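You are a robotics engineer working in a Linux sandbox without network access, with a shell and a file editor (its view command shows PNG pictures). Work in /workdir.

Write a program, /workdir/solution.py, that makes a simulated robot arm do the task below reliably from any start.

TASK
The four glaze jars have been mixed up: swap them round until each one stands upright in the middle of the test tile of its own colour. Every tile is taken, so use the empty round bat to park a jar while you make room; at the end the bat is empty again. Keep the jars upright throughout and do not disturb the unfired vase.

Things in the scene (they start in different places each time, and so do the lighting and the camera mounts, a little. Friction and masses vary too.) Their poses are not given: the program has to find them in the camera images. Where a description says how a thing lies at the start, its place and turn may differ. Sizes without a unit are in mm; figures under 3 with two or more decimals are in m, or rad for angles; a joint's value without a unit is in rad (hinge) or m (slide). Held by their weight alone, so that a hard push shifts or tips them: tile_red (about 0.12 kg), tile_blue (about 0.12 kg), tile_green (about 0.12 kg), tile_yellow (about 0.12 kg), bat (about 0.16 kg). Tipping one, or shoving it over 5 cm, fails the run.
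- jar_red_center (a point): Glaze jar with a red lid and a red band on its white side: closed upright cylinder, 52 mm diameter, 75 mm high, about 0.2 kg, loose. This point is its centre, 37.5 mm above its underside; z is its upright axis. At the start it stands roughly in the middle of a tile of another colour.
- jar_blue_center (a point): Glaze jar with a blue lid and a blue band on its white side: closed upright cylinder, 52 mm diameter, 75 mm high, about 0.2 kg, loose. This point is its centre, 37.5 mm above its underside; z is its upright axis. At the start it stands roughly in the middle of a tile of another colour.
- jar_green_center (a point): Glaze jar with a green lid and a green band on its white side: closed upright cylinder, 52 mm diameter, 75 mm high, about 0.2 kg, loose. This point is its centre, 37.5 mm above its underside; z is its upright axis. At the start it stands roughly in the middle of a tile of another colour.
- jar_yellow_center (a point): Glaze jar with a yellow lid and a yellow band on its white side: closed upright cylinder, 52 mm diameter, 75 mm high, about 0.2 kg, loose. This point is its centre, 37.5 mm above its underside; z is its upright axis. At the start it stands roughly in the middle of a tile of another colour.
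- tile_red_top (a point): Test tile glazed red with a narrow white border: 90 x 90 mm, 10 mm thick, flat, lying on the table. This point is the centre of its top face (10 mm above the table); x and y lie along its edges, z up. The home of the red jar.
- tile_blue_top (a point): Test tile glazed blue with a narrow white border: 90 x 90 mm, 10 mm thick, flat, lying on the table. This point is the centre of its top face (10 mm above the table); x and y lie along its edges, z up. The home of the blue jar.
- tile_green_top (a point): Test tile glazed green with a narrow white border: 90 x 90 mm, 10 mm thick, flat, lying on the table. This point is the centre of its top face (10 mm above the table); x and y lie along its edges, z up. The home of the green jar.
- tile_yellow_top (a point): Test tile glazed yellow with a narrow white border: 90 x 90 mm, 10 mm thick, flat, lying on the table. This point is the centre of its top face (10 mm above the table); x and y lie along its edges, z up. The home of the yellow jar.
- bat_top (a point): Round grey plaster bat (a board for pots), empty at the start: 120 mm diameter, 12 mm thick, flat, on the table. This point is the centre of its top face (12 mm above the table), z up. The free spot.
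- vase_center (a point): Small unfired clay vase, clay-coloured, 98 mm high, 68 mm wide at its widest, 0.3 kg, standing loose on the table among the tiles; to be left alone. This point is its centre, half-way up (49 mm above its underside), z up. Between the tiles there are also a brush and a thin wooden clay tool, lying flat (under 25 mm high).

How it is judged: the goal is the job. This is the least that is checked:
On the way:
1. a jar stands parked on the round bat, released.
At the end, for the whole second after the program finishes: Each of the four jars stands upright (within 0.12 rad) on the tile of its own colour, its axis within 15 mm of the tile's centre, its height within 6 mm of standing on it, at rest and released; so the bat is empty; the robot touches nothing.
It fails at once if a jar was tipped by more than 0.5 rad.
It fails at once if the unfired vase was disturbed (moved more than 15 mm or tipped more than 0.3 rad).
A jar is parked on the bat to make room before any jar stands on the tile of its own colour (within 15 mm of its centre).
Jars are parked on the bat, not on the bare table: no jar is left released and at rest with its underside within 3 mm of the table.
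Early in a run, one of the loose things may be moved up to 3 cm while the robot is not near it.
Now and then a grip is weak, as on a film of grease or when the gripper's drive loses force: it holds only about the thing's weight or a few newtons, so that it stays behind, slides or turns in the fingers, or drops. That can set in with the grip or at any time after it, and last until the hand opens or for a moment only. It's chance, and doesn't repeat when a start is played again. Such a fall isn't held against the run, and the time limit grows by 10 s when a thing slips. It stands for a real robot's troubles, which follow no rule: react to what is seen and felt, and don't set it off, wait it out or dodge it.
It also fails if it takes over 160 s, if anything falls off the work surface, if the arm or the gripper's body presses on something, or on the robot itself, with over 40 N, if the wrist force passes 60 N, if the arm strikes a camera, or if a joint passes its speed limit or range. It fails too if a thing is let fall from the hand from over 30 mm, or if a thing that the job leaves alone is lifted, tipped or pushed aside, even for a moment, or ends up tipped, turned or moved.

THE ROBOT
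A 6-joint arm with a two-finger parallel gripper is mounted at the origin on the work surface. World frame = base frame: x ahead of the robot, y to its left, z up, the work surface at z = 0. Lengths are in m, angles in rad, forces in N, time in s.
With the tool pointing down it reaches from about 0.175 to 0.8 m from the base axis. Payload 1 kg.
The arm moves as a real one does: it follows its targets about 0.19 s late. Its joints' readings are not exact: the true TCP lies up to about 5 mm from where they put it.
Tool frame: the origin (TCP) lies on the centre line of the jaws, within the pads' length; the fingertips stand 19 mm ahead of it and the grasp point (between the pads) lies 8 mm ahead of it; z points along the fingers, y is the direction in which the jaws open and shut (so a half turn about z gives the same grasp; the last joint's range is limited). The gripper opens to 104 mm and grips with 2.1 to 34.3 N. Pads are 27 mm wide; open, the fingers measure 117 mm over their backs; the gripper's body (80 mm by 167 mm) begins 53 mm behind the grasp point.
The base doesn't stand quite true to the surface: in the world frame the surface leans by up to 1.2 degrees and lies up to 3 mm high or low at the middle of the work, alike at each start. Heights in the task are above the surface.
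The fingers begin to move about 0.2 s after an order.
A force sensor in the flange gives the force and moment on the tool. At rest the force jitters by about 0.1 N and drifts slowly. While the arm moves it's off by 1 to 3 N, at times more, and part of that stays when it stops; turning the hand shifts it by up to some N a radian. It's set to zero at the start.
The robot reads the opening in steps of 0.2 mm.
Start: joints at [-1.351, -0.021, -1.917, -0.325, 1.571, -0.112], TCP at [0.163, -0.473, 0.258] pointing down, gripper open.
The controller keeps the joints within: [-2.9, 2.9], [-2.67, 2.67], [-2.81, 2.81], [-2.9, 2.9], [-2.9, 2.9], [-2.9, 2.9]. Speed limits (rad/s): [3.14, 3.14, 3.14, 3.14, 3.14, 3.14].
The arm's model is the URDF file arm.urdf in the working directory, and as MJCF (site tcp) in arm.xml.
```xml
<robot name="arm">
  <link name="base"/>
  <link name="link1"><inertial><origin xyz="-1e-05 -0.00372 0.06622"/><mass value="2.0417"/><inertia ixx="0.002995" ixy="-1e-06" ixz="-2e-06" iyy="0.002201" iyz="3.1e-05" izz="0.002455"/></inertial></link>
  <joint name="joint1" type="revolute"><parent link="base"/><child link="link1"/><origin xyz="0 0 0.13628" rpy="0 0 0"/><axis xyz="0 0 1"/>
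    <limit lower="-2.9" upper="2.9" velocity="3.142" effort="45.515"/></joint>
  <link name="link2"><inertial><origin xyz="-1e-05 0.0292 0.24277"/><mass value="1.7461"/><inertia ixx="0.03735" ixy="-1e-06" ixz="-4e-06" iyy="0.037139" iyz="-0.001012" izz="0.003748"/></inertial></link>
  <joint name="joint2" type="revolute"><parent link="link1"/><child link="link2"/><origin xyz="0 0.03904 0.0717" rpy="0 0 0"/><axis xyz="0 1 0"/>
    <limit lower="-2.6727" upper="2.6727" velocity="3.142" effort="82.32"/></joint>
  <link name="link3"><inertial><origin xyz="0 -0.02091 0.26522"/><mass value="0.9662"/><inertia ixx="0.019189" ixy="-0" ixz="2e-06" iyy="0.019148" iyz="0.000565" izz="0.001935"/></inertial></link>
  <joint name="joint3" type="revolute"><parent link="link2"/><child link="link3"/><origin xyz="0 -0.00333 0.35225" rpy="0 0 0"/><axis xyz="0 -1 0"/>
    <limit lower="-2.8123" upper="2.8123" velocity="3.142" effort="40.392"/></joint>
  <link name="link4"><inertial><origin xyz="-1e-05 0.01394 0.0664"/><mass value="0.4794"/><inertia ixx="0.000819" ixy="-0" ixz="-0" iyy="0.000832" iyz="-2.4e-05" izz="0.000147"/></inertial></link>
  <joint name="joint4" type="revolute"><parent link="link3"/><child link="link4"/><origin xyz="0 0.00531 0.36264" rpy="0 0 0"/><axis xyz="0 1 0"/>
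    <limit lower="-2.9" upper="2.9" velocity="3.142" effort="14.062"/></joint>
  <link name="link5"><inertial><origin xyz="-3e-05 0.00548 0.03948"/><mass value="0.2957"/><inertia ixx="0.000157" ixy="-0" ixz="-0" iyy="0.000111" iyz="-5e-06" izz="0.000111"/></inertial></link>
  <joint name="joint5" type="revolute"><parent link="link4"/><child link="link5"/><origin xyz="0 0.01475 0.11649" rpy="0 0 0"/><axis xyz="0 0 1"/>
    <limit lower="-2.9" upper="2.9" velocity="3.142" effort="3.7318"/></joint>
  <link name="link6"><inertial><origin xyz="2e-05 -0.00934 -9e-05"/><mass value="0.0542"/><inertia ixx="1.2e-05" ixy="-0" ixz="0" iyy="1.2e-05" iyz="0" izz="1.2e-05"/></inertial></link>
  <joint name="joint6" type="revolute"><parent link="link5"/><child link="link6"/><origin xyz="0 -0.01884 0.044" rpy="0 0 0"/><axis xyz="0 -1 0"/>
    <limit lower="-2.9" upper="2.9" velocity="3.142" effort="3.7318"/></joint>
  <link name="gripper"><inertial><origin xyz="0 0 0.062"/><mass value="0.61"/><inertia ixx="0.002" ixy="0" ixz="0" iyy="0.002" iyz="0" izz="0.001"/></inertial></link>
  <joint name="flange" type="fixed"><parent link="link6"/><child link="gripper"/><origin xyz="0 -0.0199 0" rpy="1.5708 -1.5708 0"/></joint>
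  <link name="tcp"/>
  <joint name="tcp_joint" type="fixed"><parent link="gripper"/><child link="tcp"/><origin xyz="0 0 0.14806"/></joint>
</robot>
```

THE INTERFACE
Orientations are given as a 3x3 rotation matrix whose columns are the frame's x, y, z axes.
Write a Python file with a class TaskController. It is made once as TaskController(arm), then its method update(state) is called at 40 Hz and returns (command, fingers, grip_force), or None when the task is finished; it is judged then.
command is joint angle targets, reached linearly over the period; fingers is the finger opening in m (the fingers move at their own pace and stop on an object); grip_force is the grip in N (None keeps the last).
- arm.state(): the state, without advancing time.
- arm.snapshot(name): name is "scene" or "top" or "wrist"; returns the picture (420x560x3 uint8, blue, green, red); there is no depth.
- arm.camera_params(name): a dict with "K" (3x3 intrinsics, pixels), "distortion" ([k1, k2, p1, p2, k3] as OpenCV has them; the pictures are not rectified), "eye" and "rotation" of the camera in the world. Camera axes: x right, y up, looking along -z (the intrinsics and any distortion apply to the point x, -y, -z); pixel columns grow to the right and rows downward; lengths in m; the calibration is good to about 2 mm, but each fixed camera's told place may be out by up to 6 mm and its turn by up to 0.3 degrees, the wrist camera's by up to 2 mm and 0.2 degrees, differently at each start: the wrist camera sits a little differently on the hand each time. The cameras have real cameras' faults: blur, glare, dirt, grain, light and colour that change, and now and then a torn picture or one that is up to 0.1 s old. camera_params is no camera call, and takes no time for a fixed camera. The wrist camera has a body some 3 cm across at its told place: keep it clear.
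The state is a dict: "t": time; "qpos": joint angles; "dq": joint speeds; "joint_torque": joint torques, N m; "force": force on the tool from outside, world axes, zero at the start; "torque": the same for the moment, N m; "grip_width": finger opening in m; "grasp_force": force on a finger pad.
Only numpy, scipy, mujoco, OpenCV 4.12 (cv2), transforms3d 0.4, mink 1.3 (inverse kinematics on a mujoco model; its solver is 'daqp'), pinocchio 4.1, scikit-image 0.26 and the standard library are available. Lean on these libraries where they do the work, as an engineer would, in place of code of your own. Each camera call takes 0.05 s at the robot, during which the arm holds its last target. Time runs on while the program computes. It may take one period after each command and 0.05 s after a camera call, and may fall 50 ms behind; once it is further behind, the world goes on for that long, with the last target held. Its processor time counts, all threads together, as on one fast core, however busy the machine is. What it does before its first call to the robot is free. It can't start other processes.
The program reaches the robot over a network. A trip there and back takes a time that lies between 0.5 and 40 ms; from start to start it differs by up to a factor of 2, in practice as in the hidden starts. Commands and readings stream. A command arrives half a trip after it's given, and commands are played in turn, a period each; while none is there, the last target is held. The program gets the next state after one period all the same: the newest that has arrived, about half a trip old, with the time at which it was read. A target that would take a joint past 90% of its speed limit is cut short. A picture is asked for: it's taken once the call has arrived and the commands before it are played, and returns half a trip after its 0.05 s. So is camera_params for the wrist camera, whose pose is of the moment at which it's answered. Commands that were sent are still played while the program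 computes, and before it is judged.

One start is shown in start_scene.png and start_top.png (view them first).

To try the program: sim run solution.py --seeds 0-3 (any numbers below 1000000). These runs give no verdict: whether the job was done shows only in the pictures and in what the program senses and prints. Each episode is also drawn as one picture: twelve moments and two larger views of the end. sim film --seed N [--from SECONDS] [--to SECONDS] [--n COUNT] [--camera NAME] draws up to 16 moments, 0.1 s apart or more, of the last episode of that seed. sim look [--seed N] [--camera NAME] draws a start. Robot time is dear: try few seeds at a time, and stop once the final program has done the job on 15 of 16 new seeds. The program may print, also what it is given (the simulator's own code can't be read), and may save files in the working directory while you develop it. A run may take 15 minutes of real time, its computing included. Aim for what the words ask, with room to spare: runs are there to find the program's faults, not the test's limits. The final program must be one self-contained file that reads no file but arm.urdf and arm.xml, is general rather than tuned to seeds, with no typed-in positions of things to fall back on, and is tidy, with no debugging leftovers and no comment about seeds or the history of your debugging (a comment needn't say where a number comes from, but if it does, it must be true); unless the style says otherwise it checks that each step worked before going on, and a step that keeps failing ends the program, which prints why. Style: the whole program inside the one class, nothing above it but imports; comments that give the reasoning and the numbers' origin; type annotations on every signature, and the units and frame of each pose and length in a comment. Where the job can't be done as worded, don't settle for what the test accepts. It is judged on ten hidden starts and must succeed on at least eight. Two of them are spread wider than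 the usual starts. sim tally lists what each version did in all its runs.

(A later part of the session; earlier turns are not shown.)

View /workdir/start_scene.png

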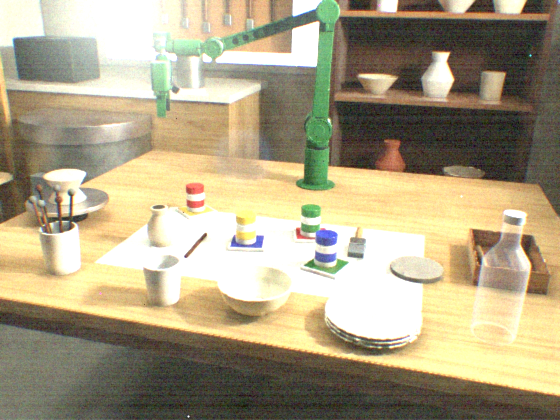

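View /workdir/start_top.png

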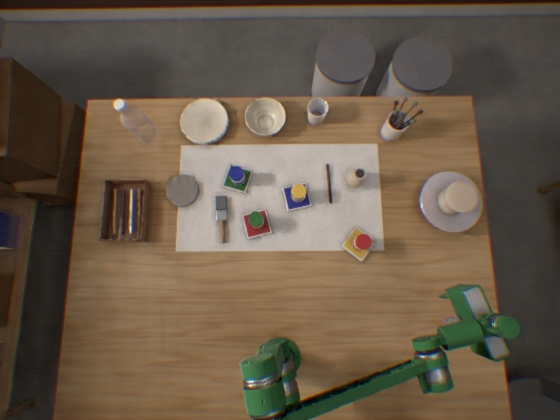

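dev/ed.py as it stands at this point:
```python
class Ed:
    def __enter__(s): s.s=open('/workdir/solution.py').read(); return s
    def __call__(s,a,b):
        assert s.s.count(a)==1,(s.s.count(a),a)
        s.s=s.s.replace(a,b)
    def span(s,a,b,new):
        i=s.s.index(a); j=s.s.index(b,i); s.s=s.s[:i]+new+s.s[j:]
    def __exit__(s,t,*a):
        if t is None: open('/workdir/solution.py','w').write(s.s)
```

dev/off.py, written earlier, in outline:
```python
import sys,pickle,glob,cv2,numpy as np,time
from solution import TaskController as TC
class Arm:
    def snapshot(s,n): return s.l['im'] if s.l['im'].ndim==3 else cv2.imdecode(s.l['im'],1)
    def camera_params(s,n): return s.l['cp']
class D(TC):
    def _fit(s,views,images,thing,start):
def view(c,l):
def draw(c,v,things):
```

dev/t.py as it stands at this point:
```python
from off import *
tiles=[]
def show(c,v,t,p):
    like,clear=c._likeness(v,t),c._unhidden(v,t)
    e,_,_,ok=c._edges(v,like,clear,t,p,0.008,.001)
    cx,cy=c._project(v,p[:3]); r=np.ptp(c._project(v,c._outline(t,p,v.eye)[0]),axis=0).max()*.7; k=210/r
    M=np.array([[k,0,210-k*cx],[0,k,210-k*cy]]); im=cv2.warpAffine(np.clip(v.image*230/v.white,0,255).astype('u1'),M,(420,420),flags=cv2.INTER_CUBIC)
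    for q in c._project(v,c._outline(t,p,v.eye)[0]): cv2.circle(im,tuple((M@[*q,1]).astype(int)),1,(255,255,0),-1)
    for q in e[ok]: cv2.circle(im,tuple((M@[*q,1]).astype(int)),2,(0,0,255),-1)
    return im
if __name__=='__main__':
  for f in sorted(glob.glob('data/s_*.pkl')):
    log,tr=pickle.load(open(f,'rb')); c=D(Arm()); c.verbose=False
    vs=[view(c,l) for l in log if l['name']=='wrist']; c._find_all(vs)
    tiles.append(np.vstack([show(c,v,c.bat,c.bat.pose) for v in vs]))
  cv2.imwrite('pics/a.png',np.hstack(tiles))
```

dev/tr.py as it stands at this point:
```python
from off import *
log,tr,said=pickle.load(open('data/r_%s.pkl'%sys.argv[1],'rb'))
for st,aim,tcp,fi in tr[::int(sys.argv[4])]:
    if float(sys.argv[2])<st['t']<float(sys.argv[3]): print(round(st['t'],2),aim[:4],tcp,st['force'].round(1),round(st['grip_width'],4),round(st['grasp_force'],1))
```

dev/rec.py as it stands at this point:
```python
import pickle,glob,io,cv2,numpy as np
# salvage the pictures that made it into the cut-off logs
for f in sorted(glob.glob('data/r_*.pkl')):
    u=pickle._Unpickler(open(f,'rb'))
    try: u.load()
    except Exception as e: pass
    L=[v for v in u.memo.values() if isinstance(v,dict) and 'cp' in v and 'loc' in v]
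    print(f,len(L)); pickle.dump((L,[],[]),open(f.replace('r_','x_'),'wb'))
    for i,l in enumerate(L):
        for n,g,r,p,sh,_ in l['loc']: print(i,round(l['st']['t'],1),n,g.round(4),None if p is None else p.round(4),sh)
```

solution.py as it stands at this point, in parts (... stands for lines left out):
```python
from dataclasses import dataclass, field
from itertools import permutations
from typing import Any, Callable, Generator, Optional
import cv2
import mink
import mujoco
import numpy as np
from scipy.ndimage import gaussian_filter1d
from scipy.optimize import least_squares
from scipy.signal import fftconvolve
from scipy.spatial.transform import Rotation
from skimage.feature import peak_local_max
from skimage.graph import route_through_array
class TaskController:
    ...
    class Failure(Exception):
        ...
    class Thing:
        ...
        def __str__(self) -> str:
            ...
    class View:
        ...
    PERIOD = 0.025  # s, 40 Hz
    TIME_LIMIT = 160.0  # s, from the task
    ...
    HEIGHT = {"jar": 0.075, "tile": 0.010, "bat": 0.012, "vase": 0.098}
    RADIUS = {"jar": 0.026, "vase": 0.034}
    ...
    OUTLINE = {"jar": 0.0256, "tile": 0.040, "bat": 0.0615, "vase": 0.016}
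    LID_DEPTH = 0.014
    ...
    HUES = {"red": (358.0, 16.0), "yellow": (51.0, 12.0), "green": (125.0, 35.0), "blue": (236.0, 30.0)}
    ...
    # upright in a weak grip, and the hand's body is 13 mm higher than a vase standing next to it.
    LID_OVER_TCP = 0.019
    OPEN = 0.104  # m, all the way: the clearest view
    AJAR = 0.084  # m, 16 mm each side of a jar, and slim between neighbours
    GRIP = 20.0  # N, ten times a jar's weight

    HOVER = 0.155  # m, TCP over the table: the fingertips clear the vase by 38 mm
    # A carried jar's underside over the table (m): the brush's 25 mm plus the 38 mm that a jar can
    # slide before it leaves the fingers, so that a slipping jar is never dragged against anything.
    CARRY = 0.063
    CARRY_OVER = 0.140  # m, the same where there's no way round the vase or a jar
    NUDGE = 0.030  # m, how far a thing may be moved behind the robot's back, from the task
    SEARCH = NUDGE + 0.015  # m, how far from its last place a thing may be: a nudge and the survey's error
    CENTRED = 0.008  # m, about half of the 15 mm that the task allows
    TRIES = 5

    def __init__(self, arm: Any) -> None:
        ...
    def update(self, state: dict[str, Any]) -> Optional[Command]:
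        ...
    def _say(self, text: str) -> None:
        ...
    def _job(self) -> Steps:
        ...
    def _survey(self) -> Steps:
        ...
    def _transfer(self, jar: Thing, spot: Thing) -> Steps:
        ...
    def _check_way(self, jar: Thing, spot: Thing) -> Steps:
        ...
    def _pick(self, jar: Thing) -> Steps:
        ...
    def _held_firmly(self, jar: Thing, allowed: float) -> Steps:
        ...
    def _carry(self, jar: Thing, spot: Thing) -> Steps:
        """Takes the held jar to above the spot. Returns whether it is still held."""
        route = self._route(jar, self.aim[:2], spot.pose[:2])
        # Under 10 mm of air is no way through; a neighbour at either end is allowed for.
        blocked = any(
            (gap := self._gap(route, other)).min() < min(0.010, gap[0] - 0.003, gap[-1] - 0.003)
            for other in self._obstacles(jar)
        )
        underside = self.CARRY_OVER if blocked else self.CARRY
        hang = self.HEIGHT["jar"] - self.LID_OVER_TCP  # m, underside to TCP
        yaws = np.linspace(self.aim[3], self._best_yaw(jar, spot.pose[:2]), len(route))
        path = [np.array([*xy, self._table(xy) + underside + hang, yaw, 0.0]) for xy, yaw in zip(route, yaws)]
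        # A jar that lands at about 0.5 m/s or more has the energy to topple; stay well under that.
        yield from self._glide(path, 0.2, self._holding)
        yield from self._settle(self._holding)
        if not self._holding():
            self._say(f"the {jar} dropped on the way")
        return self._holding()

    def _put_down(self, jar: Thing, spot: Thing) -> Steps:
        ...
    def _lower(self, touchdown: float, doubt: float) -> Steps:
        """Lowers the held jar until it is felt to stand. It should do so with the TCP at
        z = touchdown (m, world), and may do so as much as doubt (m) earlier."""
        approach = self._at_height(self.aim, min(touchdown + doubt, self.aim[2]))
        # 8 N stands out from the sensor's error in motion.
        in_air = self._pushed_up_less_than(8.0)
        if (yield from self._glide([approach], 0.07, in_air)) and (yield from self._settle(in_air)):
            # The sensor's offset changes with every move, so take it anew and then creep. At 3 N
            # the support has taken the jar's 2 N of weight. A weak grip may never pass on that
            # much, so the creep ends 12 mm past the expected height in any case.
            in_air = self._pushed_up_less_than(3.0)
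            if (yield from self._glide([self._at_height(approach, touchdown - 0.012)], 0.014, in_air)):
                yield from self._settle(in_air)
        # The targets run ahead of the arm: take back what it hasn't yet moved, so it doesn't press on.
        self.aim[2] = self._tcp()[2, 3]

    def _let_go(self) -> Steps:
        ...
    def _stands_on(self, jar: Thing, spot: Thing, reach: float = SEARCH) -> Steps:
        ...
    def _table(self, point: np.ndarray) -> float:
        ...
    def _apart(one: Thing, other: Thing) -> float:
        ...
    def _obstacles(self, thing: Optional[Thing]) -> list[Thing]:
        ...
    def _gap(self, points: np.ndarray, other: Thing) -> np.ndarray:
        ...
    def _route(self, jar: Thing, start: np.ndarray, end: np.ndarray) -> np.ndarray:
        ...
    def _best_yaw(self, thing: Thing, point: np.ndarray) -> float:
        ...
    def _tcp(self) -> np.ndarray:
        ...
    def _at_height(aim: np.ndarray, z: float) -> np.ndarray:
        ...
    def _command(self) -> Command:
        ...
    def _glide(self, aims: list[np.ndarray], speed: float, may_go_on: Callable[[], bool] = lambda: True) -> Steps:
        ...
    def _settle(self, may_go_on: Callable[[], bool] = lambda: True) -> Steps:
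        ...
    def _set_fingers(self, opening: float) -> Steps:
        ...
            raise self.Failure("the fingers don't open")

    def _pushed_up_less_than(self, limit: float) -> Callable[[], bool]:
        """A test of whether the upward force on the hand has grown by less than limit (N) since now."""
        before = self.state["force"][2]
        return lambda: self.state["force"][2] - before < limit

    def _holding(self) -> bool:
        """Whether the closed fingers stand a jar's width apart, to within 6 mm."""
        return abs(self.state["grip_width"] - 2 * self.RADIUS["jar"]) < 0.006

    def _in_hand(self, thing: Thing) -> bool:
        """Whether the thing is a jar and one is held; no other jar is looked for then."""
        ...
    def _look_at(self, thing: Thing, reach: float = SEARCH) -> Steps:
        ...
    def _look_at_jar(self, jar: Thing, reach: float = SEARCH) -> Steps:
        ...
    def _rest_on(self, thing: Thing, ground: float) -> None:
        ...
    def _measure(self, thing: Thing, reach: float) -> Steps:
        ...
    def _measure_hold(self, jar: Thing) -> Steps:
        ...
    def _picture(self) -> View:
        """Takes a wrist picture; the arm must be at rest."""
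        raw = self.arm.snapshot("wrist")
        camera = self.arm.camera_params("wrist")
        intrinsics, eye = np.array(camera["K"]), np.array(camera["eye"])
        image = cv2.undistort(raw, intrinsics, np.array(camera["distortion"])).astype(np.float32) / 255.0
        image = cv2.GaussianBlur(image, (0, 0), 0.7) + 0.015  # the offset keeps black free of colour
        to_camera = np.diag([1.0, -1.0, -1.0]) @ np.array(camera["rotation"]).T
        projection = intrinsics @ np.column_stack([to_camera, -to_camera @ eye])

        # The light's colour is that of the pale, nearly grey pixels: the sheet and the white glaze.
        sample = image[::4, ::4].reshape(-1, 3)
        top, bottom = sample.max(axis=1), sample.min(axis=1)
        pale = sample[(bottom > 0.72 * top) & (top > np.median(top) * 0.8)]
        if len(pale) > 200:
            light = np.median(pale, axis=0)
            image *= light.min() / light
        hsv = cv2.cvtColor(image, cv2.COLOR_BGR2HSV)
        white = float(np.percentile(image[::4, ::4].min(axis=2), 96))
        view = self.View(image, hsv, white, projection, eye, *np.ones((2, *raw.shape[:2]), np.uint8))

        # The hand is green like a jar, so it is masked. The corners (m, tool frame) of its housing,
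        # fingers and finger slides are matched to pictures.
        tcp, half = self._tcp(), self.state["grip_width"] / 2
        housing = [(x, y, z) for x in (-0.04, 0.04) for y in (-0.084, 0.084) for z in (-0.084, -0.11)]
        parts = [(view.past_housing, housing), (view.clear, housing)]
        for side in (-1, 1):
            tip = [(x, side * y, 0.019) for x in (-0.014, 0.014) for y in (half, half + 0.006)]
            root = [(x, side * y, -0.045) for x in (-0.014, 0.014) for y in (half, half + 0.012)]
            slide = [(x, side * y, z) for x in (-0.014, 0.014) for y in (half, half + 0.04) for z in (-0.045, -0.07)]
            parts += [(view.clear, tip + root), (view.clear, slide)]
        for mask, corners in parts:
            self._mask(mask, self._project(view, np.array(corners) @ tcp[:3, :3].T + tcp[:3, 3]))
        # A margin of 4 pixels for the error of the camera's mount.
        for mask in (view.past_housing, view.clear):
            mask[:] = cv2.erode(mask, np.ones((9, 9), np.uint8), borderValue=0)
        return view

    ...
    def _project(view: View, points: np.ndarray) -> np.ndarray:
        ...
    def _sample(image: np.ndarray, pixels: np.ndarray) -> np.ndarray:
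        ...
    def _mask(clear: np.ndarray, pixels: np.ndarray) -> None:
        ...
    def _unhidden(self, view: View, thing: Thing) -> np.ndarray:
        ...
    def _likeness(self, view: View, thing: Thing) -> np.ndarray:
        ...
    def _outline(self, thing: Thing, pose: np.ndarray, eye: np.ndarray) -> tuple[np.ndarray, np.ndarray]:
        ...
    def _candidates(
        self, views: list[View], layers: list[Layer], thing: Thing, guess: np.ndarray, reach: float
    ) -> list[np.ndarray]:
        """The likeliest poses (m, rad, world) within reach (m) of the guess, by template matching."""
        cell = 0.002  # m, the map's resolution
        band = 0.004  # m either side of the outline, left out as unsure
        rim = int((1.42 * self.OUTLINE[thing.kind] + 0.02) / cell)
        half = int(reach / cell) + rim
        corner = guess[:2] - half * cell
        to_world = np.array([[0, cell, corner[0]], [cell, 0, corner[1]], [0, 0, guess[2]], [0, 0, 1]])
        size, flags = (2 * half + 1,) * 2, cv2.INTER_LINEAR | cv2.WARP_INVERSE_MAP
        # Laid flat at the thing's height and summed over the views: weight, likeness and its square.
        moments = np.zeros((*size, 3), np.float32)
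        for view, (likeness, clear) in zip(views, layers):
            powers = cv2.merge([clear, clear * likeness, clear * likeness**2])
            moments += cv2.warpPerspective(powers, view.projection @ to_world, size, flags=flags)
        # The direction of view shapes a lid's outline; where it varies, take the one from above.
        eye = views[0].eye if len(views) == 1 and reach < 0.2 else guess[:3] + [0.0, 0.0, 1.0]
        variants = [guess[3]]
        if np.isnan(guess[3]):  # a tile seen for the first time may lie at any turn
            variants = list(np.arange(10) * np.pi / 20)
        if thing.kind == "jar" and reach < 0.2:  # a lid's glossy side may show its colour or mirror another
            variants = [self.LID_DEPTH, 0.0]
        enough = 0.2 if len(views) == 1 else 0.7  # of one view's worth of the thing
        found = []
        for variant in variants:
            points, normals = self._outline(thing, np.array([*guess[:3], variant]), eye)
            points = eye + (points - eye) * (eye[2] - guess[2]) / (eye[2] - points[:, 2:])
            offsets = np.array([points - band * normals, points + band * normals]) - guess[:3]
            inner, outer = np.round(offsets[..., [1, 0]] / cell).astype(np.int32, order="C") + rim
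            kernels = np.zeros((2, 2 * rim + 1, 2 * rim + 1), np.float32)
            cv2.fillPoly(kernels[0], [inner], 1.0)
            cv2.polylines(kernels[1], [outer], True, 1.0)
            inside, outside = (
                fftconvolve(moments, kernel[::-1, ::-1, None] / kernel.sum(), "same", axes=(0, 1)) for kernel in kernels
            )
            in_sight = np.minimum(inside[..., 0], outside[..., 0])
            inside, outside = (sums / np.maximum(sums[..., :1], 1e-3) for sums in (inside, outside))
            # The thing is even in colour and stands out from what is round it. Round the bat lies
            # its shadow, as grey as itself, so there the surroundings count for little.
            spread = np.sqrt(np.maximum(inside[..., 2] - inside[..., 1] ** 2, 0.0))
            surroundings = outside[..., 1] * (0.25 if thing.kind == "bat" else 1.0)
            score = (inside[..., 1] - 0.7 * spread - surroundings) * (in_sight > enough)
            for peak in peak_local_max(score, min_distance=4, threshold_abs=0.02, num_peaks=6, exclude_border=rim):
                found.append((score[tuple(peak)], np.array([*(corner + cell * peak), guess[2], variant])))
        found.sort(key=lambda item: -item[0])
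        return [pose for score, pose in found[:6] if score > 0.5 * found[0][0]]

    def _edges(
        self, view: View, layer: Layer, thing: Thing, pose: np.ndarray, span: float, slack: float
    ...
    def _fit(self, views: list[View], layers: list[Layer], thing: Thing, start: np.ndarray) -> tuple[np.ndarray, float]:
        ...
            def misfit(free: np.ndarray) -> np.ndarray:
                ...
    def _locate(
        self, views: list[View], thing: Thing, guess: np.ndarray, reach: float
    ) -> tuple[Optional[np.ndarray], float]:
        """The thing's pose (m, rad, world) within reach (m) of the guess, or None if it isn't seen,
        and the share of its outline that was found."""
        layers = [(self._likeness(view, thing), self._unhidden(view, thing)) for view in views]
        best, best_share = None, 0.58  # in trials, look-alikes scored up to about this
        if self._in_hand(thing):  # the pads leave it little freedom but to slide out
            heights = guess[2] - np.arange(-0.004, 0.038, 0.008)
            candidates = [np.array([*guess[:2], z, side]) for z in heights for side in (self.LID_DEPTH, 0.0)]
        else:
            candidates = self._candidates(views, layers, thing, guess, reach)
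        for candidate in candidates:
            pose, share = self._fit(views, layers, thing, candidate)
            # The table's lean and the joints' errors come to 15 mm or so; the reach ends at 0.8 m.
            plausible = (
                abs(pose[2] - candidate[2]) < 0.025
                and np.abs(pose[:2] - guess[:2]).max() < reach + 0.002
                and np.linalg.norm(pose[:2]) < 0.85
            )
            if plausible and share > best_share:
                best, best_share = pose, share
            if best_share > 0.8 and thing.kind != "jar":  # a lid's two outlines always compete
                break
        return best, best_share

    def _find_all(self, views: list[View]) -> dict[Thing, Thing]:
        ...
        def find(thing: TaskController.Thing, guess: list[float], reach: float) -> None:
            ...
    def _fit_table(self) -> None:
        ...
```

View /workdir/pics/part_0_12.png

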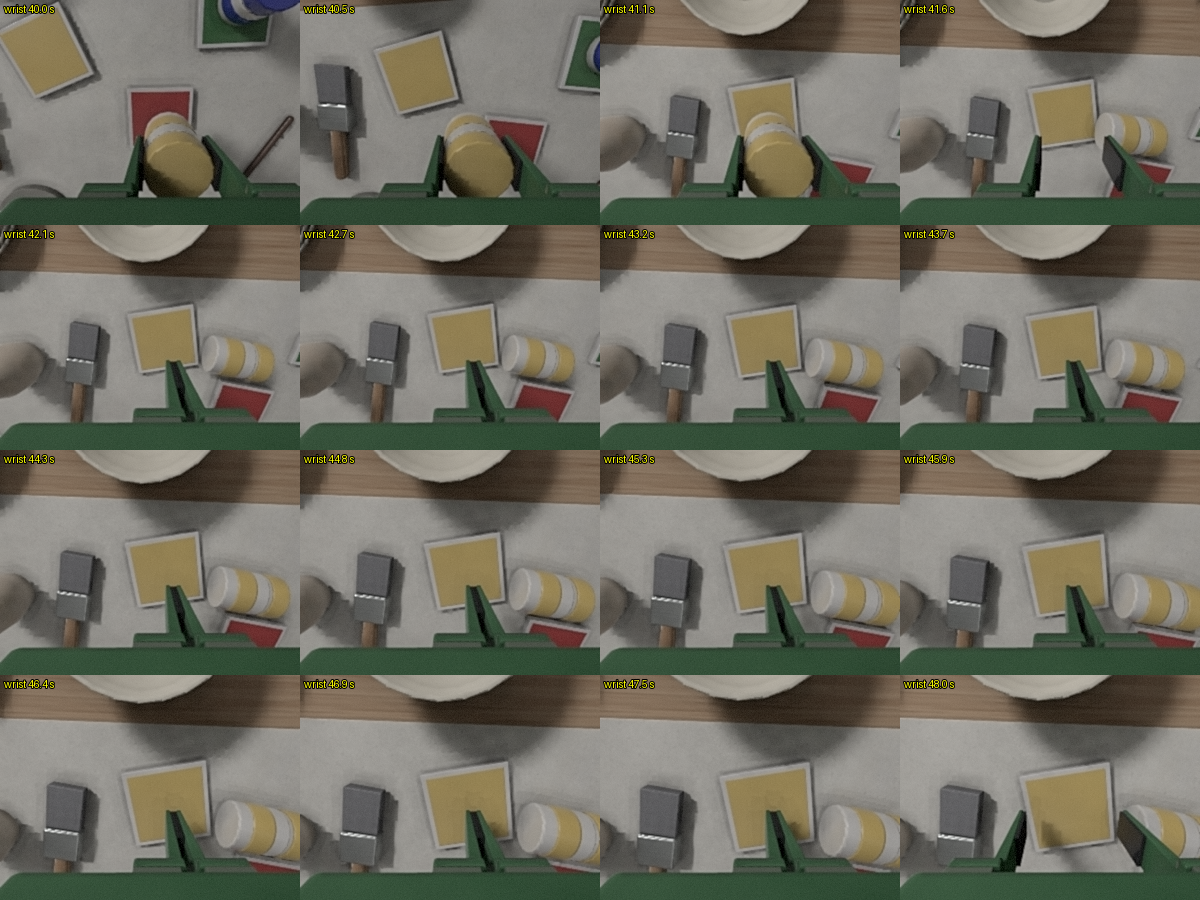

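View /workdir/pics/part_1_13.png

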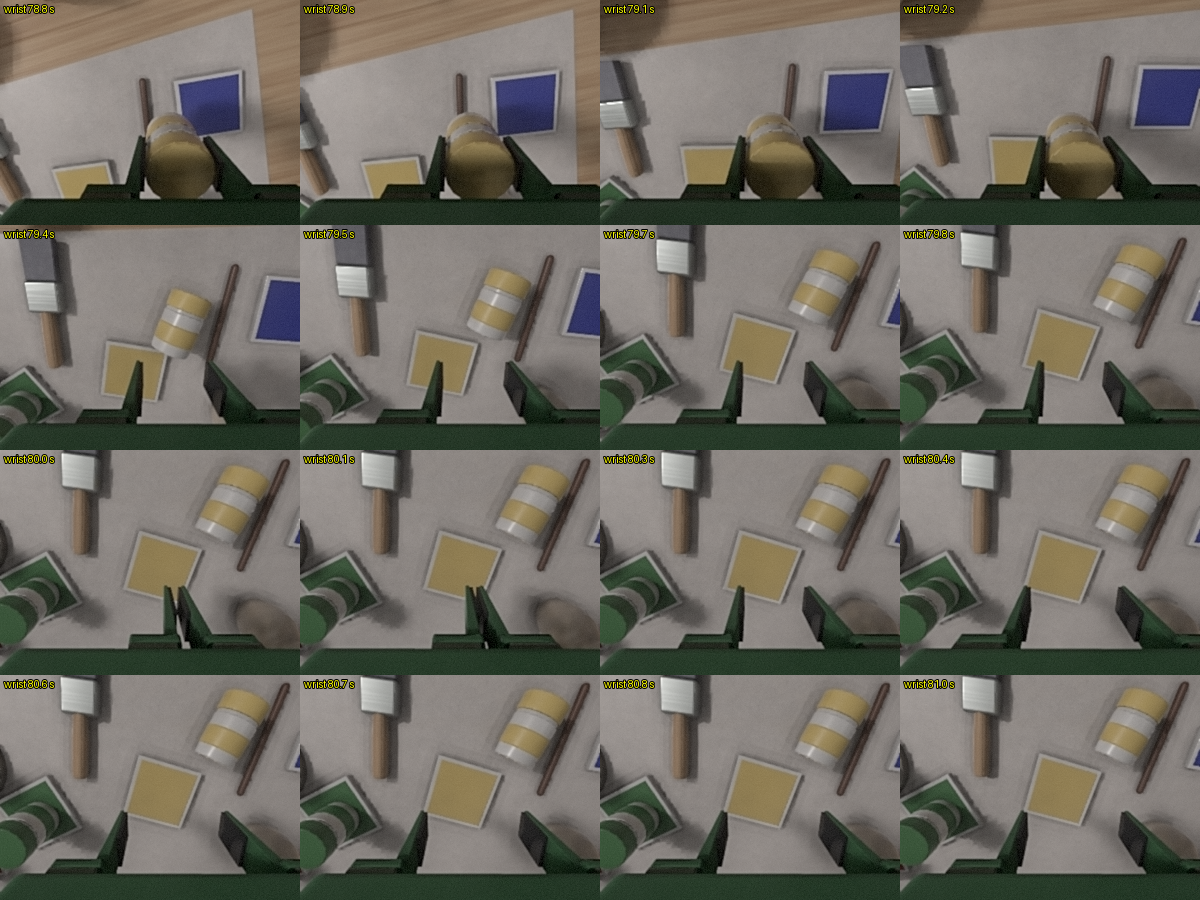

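```bash
cd /workdir/dev;  python3 - <<'E'
from ed import Ed
with Ed() as r:
    r("""        in_air = self._pushed_up_less_than(8.0)
""","""        in_air = self._hanging(8.0)
""")
    r("in_air = self._pushed_up_less_than(3.0)","in_air = self._hanging(3.0)")
    r('''    def _holding(self)''','''    def _hanging(self, limit: float) -> Callable[[], bool]:
        """A test of whether a jar is still held and is pushed up by less than limit (N) more than now."""
        free = self._pushed_up_less_than(limit)
        return lambda: self._holding() and free()

    def _holding(self)''')
    r.span("    # A carried jar's underside over","    CARRY_OVER",'''    # A carried jar's underside over the table (m). A jar can slide 38 mm before it leaves the fingers:
    # from this height it is free of them just before it lands, so it is neither dragged nor falls far.
    CARRY = 0.052
''')
E
cd ..; cat solution.py dev/wrap.txt > dev/logged.py; sim run dev/logged.py --seeds 14-21 | grep -vE "jar to |stands [0-3]\.. mm|drawn"
cat > dev/dips.py <<'E'
from off import *
import os
for f in sorted(glob.glob('data/r_*.pkl'),key=os.path.getmtime):
    log,tr,said=pickle.load(open(f,'rb')); on=False; ev=[]; t0=0
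    for st,aim,tcp,fi in tr:
        if fi>0: on=False
        elif not on and st['grasp_force']>18: on=True; t0=st['t']
        elif on and st['grasp_force']<17: ev.append((round(st['t'],2),round(st['t']-t0,2),round(st['grasp_force'],1)))
    print(f,len(ev),ev[:2],ev[-1:])
E
python3 dev/dips.py
```

```text
seed 14: ran (111.72 s, 4.63 s of it while the program computed)
  peaks (forces smoothed over 0.04 s; joint_speed as a share of its limit): {'wrist_N': 6.48, 'joint_speed': 0.37}
  printed:
       8.2 s  red jar on green tile, yellow jar on blue tile, green jar on red tile, blue jar on yellow tile
     110.2 s  done: every jar stands on its own tile
    data/r_608a17.pkl [-3.83369498e-03  7.66158346e-03  3.22740080e-05]
seed 15: ran (20.95 s, 2.83 s of it while the program computed)
  peaks (forces smoothed over 0.04 s; joint_speed as a share of its limit): {'wrist_N': 1.13, 'joint_speed': 0.39}
  printed:
       8.3 s  survey: the bat wasn't found
      18.6 s  survey: the bat wasn't found
      18.6 s  giving up: two surveys didn't find all the things
    data/r_662ae8.pkl [0. 0. 0.]
seed 16: ran (111.24 s, 4.76 s of it while the program computed)
  peaks (forces smoothed over 0.04 s; joint_speed as a share of its limit): {'wrist_N': 5.48, 'joint_speed': 0.35}
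  printed:
       8.4 s  red jar on green tile, yellow jar on blue tile, green jar on red tile, blue jar on yellow tile
     109.7 s  done: every jar stands on its own tile
    data/r_c85a02.pkl [-0.00456391  0.0054942   0.00179184]
seed 17: ran (91.62 s, 4.36 s of it while the program computed)
  peaks (forces smoothed over 0.04 s; joint_speed as a share of its limit): {'wrist_N': 6.62, 'joint_speed': 0.29}
  printed:
       8.3 s  red jar on yellow tile, yellow jar on blue tile, green jar on red tile, blue jar on green tile
      90.1 s  done: every jar stands on its own tile
    data/r_776935.pkl [-0.00876614  0.00717699  0.00405813]
seed 18: ran (102.85 s, 4.25 s of it while the program computed)
  peaks (forces smoothed over 0.04 s; joint_speed as a share of its limit): {'wrist_N': 6.87, 'joint_speed': 0.39}
  printed:
       8.2 s  red jar on green tile, yellow jar on blue tile, green jar on red tile, blue jar on yellow tile
     101.2 s  done: every jar stands on its own tile
    data/r_3659b0.pkl [-0.00711635  0.00727899  0.00340522]
seed 19: ran (93.37 s, 3.07 s of it while the program computed)
  peaks (forces smoothed over 0.04 s; joint_speed as a share of its limit): {'wrist_N': 6.54, 'joint_speed': 0.38}
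  printed:
       8.3 s  red jar on green tile, yellow jar on red tile, green jar on blue tile, blue jar on yellow tile
      92.0 s  done: every jar stands on its own tile
    data/r_5718c1.pkl [-0.0041252   0.00425478  0.00059156]
seed 20: ran (92.4 s, 3.24 s of it while the program computed)
  peaks (forces smoothed over 0.04 s; joint_speed as a share of its limit): {'wrist_N': 5.6, 'joint_speed': 0.34}
  printed:
       8.1 s  red jar on yellow tile, yellow jar on blue tile, green jar on red tile, blue jar on green tile
      90.9 s  done: every jar stands on its own tile
    data/r_69673c.pkl [-0.00229964  0.00679339 -0.00018356]
seed 21: ran (107.96 s, 3.95 s of it while the program computed)
  peaks (forces smoothed over 0.04 s; joint_speed as a share of its limit): {'wrist_N': 6.2, 'joint_speed': 0.34}
  printed:
       8.2 s  red jar on yellow tile, yellow jar on red tile, green jar on blue tile, blue jar on green tile
     106.5 s  done: every jar stands on its own tile
    data/r_c8a4ef.pkl [-0.00167542  0.00448385 -0.00045603]
8 run
data/r_993a69.pkl 20 [(17.27, 0.2, 8.0), (17.29, 0.22, 5.3)] [(47.21, 0.43, 10.9)]
data/r_25777d.pkl 0 [] []
data/r_636567.pkl 10 [(60.9, 0.2, 15.8), (60.92, 0.22, 14.9)] [(61.12, 0.42, 14.4)]
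data/r_60231c.pkl 16 [(16.96, 0.2, 15.8), (16.98, 0.23, 13.5)] [(17.33, 0.58, 12.4)]
data/r_d0c1fa.pkl 252 [(17.58, 0.45, 0.0), (17.61, 0.48, 0.0)] [(47.29, 9.43, 0.0)]
data/r_0f5d50.pkl 130 [(17.68, 0.47, 0.0), (17.71, 0.5, 0.0)] [(79.83, 3.48, 0.0)]
data/r_662ae8.pkl 0 [] []
data/r_776935.pkl 0 [] []
data/r_608a17.pkl 0 [] []
data/r_c85a02.pkl 11 [(79.25, 0.2, 13.9), (79.28, 0.23, 11.1)] [(79.5, 0.45, 9.8)]
data/r_3659b0.pkl 0 [] []
data/r_5718c1.pkl 0 [] []
data/r_69673c.pkl 0 [] []
data/r_c8a4ef.pkl 2 [(19.8, 2.53, 16.8), (19.82, 2.55, 15.0)] [(19.82, 2.55, 15.0)]
```

```bash
cd /workdir; cat > dev/t.py <<'E'
from off import *
log=pickle.load(open('data/r_662ae8.pkl','rb'))[0]; c=D(Arm())
vs=[view(c,l) for l in log]
try: c._find_all(vs[:5])
except Exception as e: print(e)
a=np.hstack([cv2.imdecode(log[i]['im'],1) for i in (0,2,4)])
b=np.hstack([draw(c,vs[i],allthings(c)) for i in (0,2,4)])
d=np.hstack([cv2.cvtColor((c._likeness(vs[i],c.bat)*300).astype('u1'),8) for i in (0,2,4)])
cv2.imwrite('pics/a.png',np.vstack([a,b,d]))
E
python3 dev/t.py | tail -32; python3 dev/tr.py c8a4ef 19.5 20.2 2;python3 dev/tr.py c85a02 79 80 2
```

View /workdir/pics/a.png

```text
    yellow jar [0.4   0.126 0.085 0.014] [0.4002 0.1274 0.0867 0.014 ] 0.73
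    yellow jar [0.398 0.126 0.085 0.014] [0.3987 0.1269 0.0847 0.014 ] 0.73
    yellow jar [0.398 0.126 0.085 0.014] [0.3977 0.1263 0.0811 0.014 ] 0.9
    green jar [ 0.554 -0.31   0.085  0.014] [ 0.5563 -0.3129  0.0766  0.014 ] 0.85
    blue jar [0.558 0.196 0.085 0.014] [0.5596 0.1966 0.0853 0.014 ] 0.86
    vase [ 0.786 -0.396  0.098  0.   ] [ 0.7391 -0.3438  0.1961  0.    ] 0.67
    vase [0.66  0.028 0.098 0.   ] [0.6601 0.027  0.0975 0.    ] 0.8
    bat [ 0.17  -0.364  0.012  0.   ] [ 0.17  -0.364  0.012  0.   ] 0.0
    bat [ 0.134 -0.418  0.012  0.   ] [ 0.134 -0.418  0.012  0.   ] 0.0
    bat [ 0.116 -0.36   0.012  0.   ] [ 0.116 -0.36   0.012  0.   ] 0.0
    bat [ 0.88  -0.138  0.012  0.   ] [ 0.8842 -0.1342  0.009   0.    ] 0.46
    bat [ 0.084 -0.14   0.012  0.   ] [ 0.084 -0.14   0.012  0.   ] 0.0
    bat [0.9   0.096 0.012 0.   ] [0.9086 0.0897 0.0164 0.    ] 0.26
    bat [ 0.88  -0.138  0.012  0.   ] [ 0.8842 -0.1342  0.009   0.    ] 0.46
    bat [0.9   0.096 0.012 0.   ] [0.9086 0.0897 0.0164 0.    ] 0.26
    bat [ 0.088 -0.016  0.012  0.   ] [ 0.0781 -0.018   0.0082  0.    ] 0.26
    bat [0.09  0.19  0.012 0.   ] [0.09  0.19  0.012 0.   ] 0.0
    bat [ 0.17  -0.216  0.012  0.   ] [ 0.1729 -0.2171  0.0033  0.    ] 0.27
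    bat [ 0.17  -0.228  0.012  0.   ] [ 0.1795 -0.2192  0.0333  0.    ] 0.0
    bat [ 0.242 -0.256  0.012  0.   ] [ 0.242 -0.256  0.012  0.   ] 0.0
    bat [ 0.274 -0.232  0.012  0.   ] [ 0.2877 -0.2306  0.0282  0.    ] 0.3
    bat [ 0.088 -0.016  0.012  0.   ] [ 0.0781 -0.018   0.0082  0.    ] 0.26
    bat [0.09  0.19  0.012 0.   ] [0.09  0.19  0.012 0.   ] 0.0
    bat [0.102 0.252 0.012 0.   ] [0.102 0.252 0.012 0.   ] 0.0
    bat [ 0.114 -0.19   0.012  0.   ] [ 0.114 -0.19   0.012  0.   ] 0.0
    bat [ 0.274 -0.226  0.012  0.   ] [ 0.274 -0.226  0.012  0.   ] 0.0
    bat [ 0.288 -0.224  0.012  0.   ] [ 0.288 -0.224  0.012  0.   ] 0.0
    bat [0.118 0.036 0.012 0.   ] [0.118 0.036 0.012 0.   ] 0.0
    bat [0.144 0.026 0.012 0.   ] [0.144 0.026 0.012 0.   ] 0.0
    bat [0.25  0.338 0.012 0.   ] [0.2609 0.3377 0.0308 0.    ] 0.26
    bat [ 0.214 -0.178  0.012  0.   ] [ 0.214 -0.178  0.012  0.   ] 0.0
the bat wasn't found
19.52 [ 0.6358 -0.1822  0.1065 -0.2817] [ 0.6054 -0.1505  0.1084] [-0.7  1.7 -2.5] 0.0516 20.0
19.57 [ 0.6426 -0.1894  0.1064 -0.2902] [ 0.6122 -0.1572  0.1084] [-0.8  1.2 -2.3] 0.0516 20.0
19.62 [ 0.6491 -0.1968  0.1063 -0.2989] [ 0.619  -0.1641  0.1083] [-0.3  0.9 -1.4] 0.0516 20.0
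19.68 [ 0.6552 -0.2046  0.1062 -0.3081] [ 0.6258 -0.171   0.1081] [-0.2 -0.  -1.9] 0.0516 20.0
19.73 [ 0.6606 -0.2128  0.106  -0.3178] [ 0.6326 -0.178   0.108 ] [ 0.3  0.9 -1.4] 0.0516 20.0
19.77 [ 0.6649 -0.2217  0.1059 -0.3283] [ 0.6393 -0.1852  0.1079] [ 0.1  0.8 -0.9] 0.0516 20.0
19.82 [ 0.6678 -0.2311  0.1058 -0.3394] [ 0.6459 -0.1927  0.108 ] [ 0.3  0.5 -0.4] 0.0516 15.0
19.88 [ 0.6694 -0.2408  0.1057 -0.3509] [ 0.6517 -0.2003  0.1076] [-0.2  0.8 -1.8] 0.0516 20.0
19.93 [ 0.6702 -0.2506  0.1056 -0.3625] [ 0.6569 -0.2084  0.1073] [ 0.2  1.1 -3. ] 0.0516 20.0
19.98 [ 0.6705 -0.2605  0.1055 -0.3741] [ 0.6614 -0.217   0.1073] [ 1.   1.2 -1.4] 0.0516 20.0
20.02 [ 0.6707 -0.2703  0.1054 -0.3856] [ 0.6648 -0.226   0.1072] [ 0.4  0.  -1.8] 0.0516 20.0
20.07 [ 0.671  -0.2796  0.1053 -0.3964] [ 0.6672 -0.2353  0.1071] [ 0.8  1.4 -2.3] 0.0516 20.0
20.12 [ 0.6714 -0.2877  0.1052 -0.4059] [ 0.6688 -0.2449  0.1069] [ 0.1  1.3 -2.5] 0.0516 20.0
20.18 [ 0.6718 -0.2942  0.1051 -0.4133] [ 0.6698 -0.2546  0.1068] [ 0.4  1.1 -2. ] 0.0516 20.0
79.05 [0.7026 0.0425 0.065  0.0605] [0.7027 0.0423 0.0651] [ 1.8  1.4 -0.2] 0.0516 20.0
79.1 [0.7026 0.0425 0.065  0.0605] [0.7027 0.0423 0.0651] [1.9 1.4 0.4] 0.0516 20.0
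79.15 [0.7026 0.0425 0.065  0.0605] [0.7027 0.0422 0.0651] [1.5 1.3 0.1] 0.0516 20.0
79.2 [0.7026 0.0425 0.0656 0.0605] [0.7027 0.0423 0.0651] [1.8 0.8 0.1] 0.0516 20.0
79.25 [0.7026 0.0425 0.0676 0.0605] [0.7027 0.0424 0.0651] [1.9 1.5 0.1] 0.0516 13.9
79.3 [0.7026 0.0425 0.0713 0.0605] [0.7027 0.0425 0.0651] [ 2.1  1.3 -0.3] 0.0518 10.2
79.35 [0.7026 0.0425 0.0761 0.0605] [0.7027 0.0425 0.0651] [2.2 1.7 0.1] 0.0518 9.9
79.4 [0.7026 0.0425 0.081  0.0605] [0.7026 0.0425 0.065 ] [2.4 1.5 0.7] 0.0518 9.8
79.45 [0.7026 0.0425 0.0859 0.0605] [0.7018 0.0425 0.0651] [ 3.   1.9 -1.2] 0.0518 9.8
79.5 [0.7026 0.0425 0.0909 0.0605] [0.7011 0.0425 0.0666] [ 2.4  2.1 -1.2] 0.0518 9.8
79.55 [0.7026 0.0425 0.0958 0.0605] [0.7004 0.0426 0.0692] [ 2.5  1.4 -2.2] 0.0516 20.0
79.6 [0.7026 0.0425 0.1005 0.0605] [0.7002 0.0426 0.073 ] [ 2.3  1.9 -1.9] 0.0516 20.0
79.65 [0.7026 0.0425 0.1043 0.0605] [0.7006 0.0426 0.0781] [ 2.6  2.1 -2.3] 0.0516 20.0
79.7 [0.7026 0.0425 0.1063 0.0605] [0.7012 0.0426 0.0839] [ 2.8  1.4 -1. ] 0.0516 20.0
79.75 [0.7026 0.0425 0.1069 0.0605] [0.7018 0.0426 0.0896] [ 2.   2.3 -1.5] 0.0516 20.0
79.8 [0.7026 0.0425 0.1069 0.0605] [0.7022 0.0426 0.0948] [ 1.2  1.6 -0.9] 0.0516 20.0
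79.85 [0.7026 0.0425 0.1069 0.0605] [0.7025 0.0426 0.0992] [ 2.3  2.5 -1.6] 0.0516 20.0
79.9 [0.7026 0.0425 0.1069 0.0605] [0.7027 0.0426 0.1023] [ 2.7  2.7 -1.7] 0.0516 20.0
79.95 [0.7026 0.0425 0.1069 0.0605] [0.7027 0.0425 0.1042] [ 2.1  2.3 -2. ] 0.0516 20.0
```

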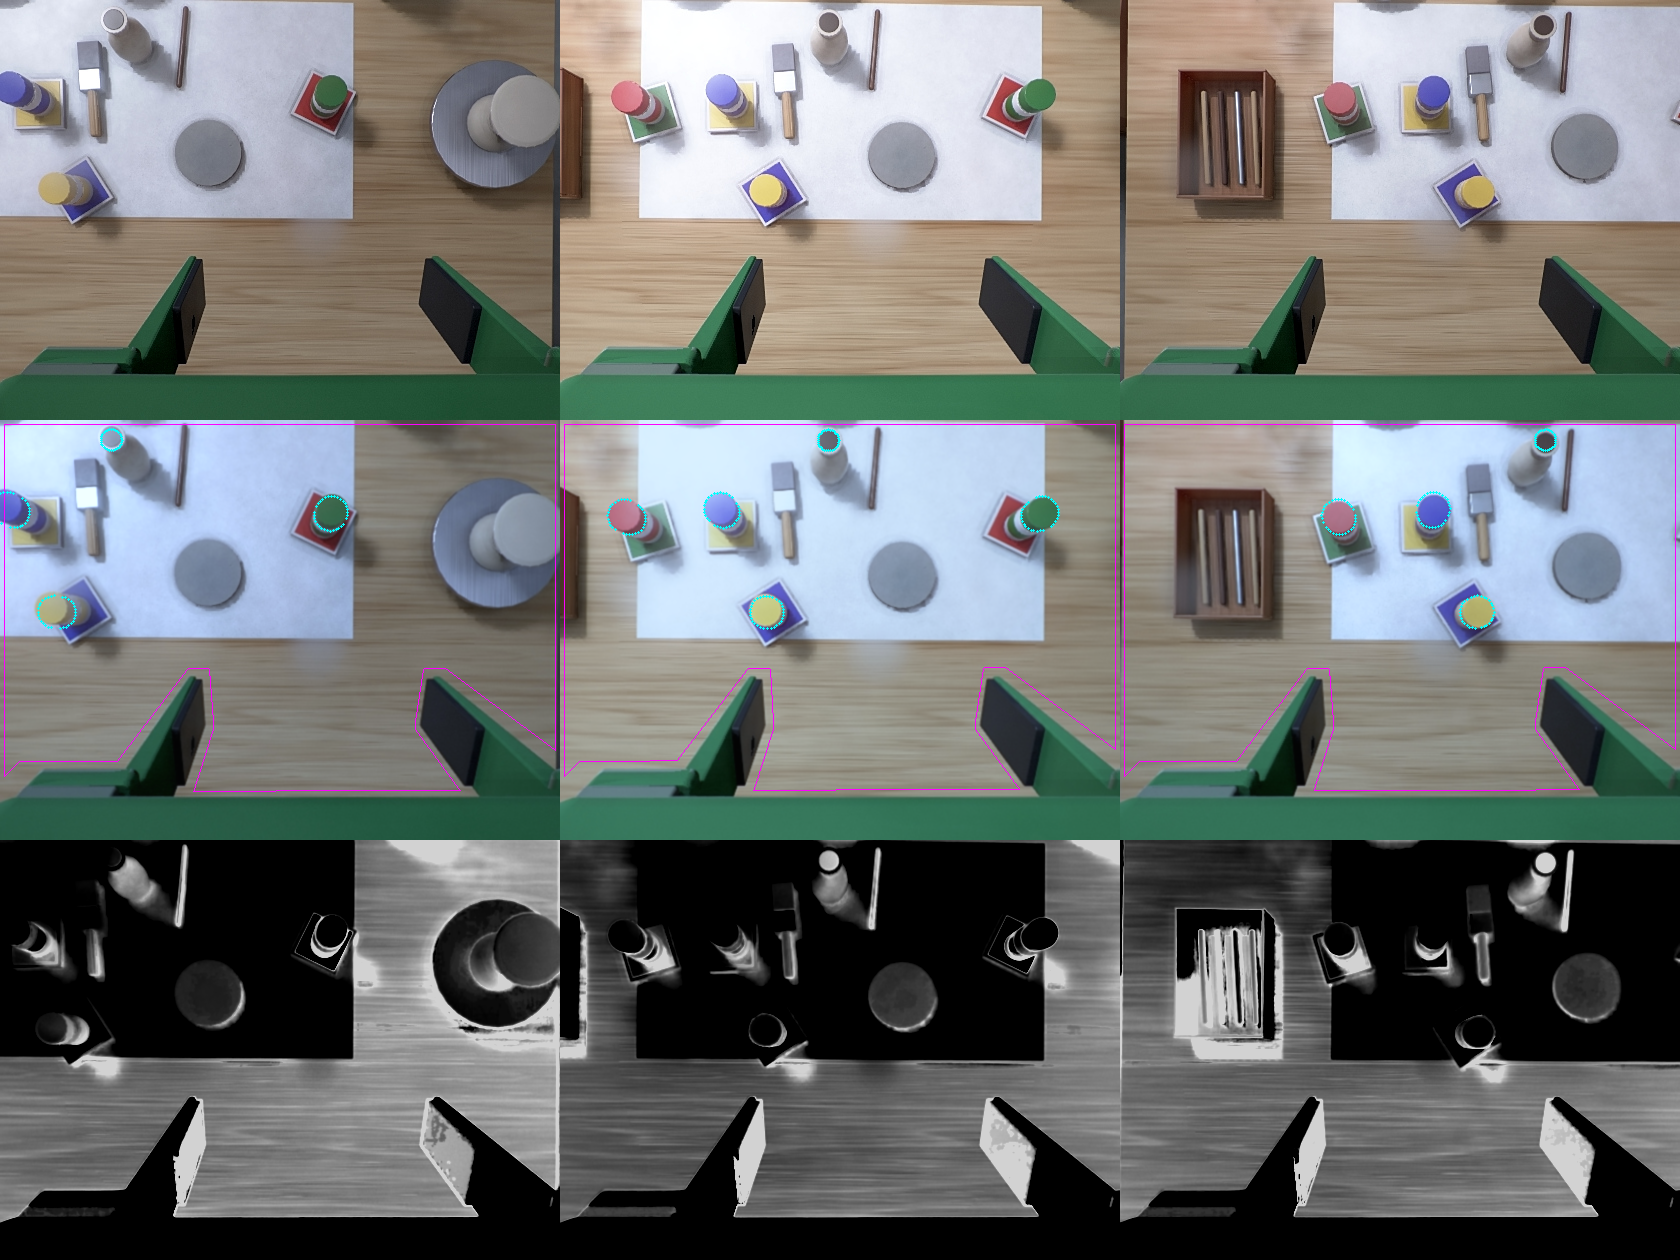

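```bash
cd /workdir/dev;  python3 - <<'E'
from ed import Ed
with Ed() as r:
    r.span("        # The light's colour is that","        view = self.View(",'''        # The light's colour is that of the palest tenth of the picture: the sheet and the white glaze.
        sample = image[::4, ::4].reshape(-1, 3)
        paleness = sample.min(axis=1)
        light = np.median(sample[paleness >= np.percentile(paleness, 90)], axis=0)
        white = float(light.min())
        image *= np.maximum(white / light, 0.75)  # a stronger cast than that is the wood's own colour
        hsv = cv2.cvtColor(image, cv2.COLOR_BGR2HSV)
''')
    r("""            score = (inside[..., 1] - 0.7 * spread - surroundings) * (in_sight > enough)""","""            score = (inside[..., 1] - 0.7 * spread - surroundings) * (in_sight > enough) * workable""")
    r("        found = []\n","""        from_base = np.hypot(*(corner[:, None, None] + cell * np.indices(size)))
        workable = (from_base > 0.2) & (from_base < 0.85)  # m, about the arm's reach
        found = []
""")
    r.span("            # The table's lean and the joints' errors come","            if plausible and",'''            # The table's lean and the joints' errors come to 15 mm or so in height.
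            plausible = abs(pose[2] - candidate[2]) < 0.025 and np.abs(pose[:2] - guess[:2]).max() < reach + 0.002
''')
E
cd ..; cat > dev/t.py <<'E'
from off import *
np.set_printoptions(precision=2)
for f in sorted(glob.glob('data/r_*.pkl')):
    log=pickle.load(open(f,'rb'))[0]; c=D(Arm())
    b=[p for l in log for n,g,r,p,sh,_ in l['loc'] if n=='bat' and p is not None]
    b=b[-1][:3] if b else np.array([.44,-.09,.012])
    out=[]
    for l in log[2:5]:
        v=view(c,l); row=[]
        for p in (b,np.array([.29,0,0]),np.array([.7,.0,0])):
            px=c._project(v,p+np.random.uniform(-.015,.015,(1,50,3))*[1,1,0]); col=np.median(c._sample(v.image,px)[0],0)+1e-6
            row+=[(col[2]-col[0])/col.max(),np.ptp(col)/col.max(),np.log(v.white/col.max())]
        out.append(row[:6])
    print(f,*np.array(out))
E
python3 dev/t.py
```

```text
data/r_0f5d50.pkl [0.02 0.03 0.42 0.36 0.36 0.18] [-0.01  0.01  0.47  0.34  0.34  0.22] [0.02 0.02 0.39 0.36 0.36 0.16]
data/r_25777d.pkl [0.02 0.03 0.61 0.36 0.36 0.25] [0.01 0.03 0.61 0.34 0.34 0.22] [0.03 0.04 0.62 0.36 0.36 0.21]
data/r_3659b0.pkl [-0.04  0.06  0.4   0.31  0.31  0.32] [-0.04  0.06  0.48  0.27  0.27  0.35] [-0.03  0.06  0.37  0.29  0.29  0.27]
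data/r_5718c1.pkl [-0.    0.01  0.85  0.36  0.36  0.15] [-0.01  0.01  0.67  0.34  0.34  0.3 ] [ 0.    0.   13.2   0.35  0.35  0.35]
data/r_60231c.pkl [-0.03  0.03  0.42  0.34  0.34  0.04] [-0.04  0.04  0.4   0.33  0.33  0.05] [-0.05  0.05  0.41  0.33  0.33  0.05]
data/r_608a17.pkl [0.04 0.04 0.58 0.34 0.34 0.31] [0.02 0.03 0.6  0.33 0.33 0.32] [ 0.    0.   13.67  0.35  0.35  0.28]
data/r_636567.pkl [ 0.04  0.04  0.45  0.32  0.32 -0.03] [ 0.03  0.04  0.43  0.3   0.3  -0.04] [ 0.03  0.03  0.41  0.28  0.28 -0.04]
data/r_662ae8.pkl [-0.07  0.07  0.44  0.26  0.26  0.3 ] [-0.03  0.03  0.66  0.32  0.32  0.45] [-0.03  0.03  0.53  0.31  0.31  0.37]
data/r_69673c.pkl [0.05 0.05 0.42 0.38 0.38 0.25] [0.04 0.04 0.4  0.39 0.39 0.25] [0.05 0.05 0.44 0.41 0.41 0.24]
data/r_776935.pkl [0.05 0.05 0.39 0.36 0.36 0.08] [0.04 0.05 0.4  0.35 0.35 0.06] [0.05 0.05 0.33 0.35 0.35 0.12]
data/r_993a69.pkl [-0.03  0.03  0.44  0.39  0.39  0.14] [-0.03  0.03  0.47  0.41  0.41  0.16] [-0.04  0.04  0.44  0.39  0.39  0.15]
data/r_c85a02.pkl [0.04 0.04 0.61 0.34 0.34 0.24] [0.03 0.03 0.6  0.36 0.36 0.49] [ 0.    0.   13.58  0.34  0.34  0.33]
data/r_c8a4ef.pkl [0.07 0.07 0.6  0.35 0.35 0.25] [0.07 0.07 0.61 0.36 0.36 0.22] [ 0.    0.   12.8   0.38  0.38  0.23]
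data/r_d0c1fa.pkl [0.01 0.02 0.55 0.32 0.32 0.22] [0.01 0.02 0.47 0.32 0.32 0.28] [0.01 0.02 0.52 0.34 0.34 0.2 ]
```

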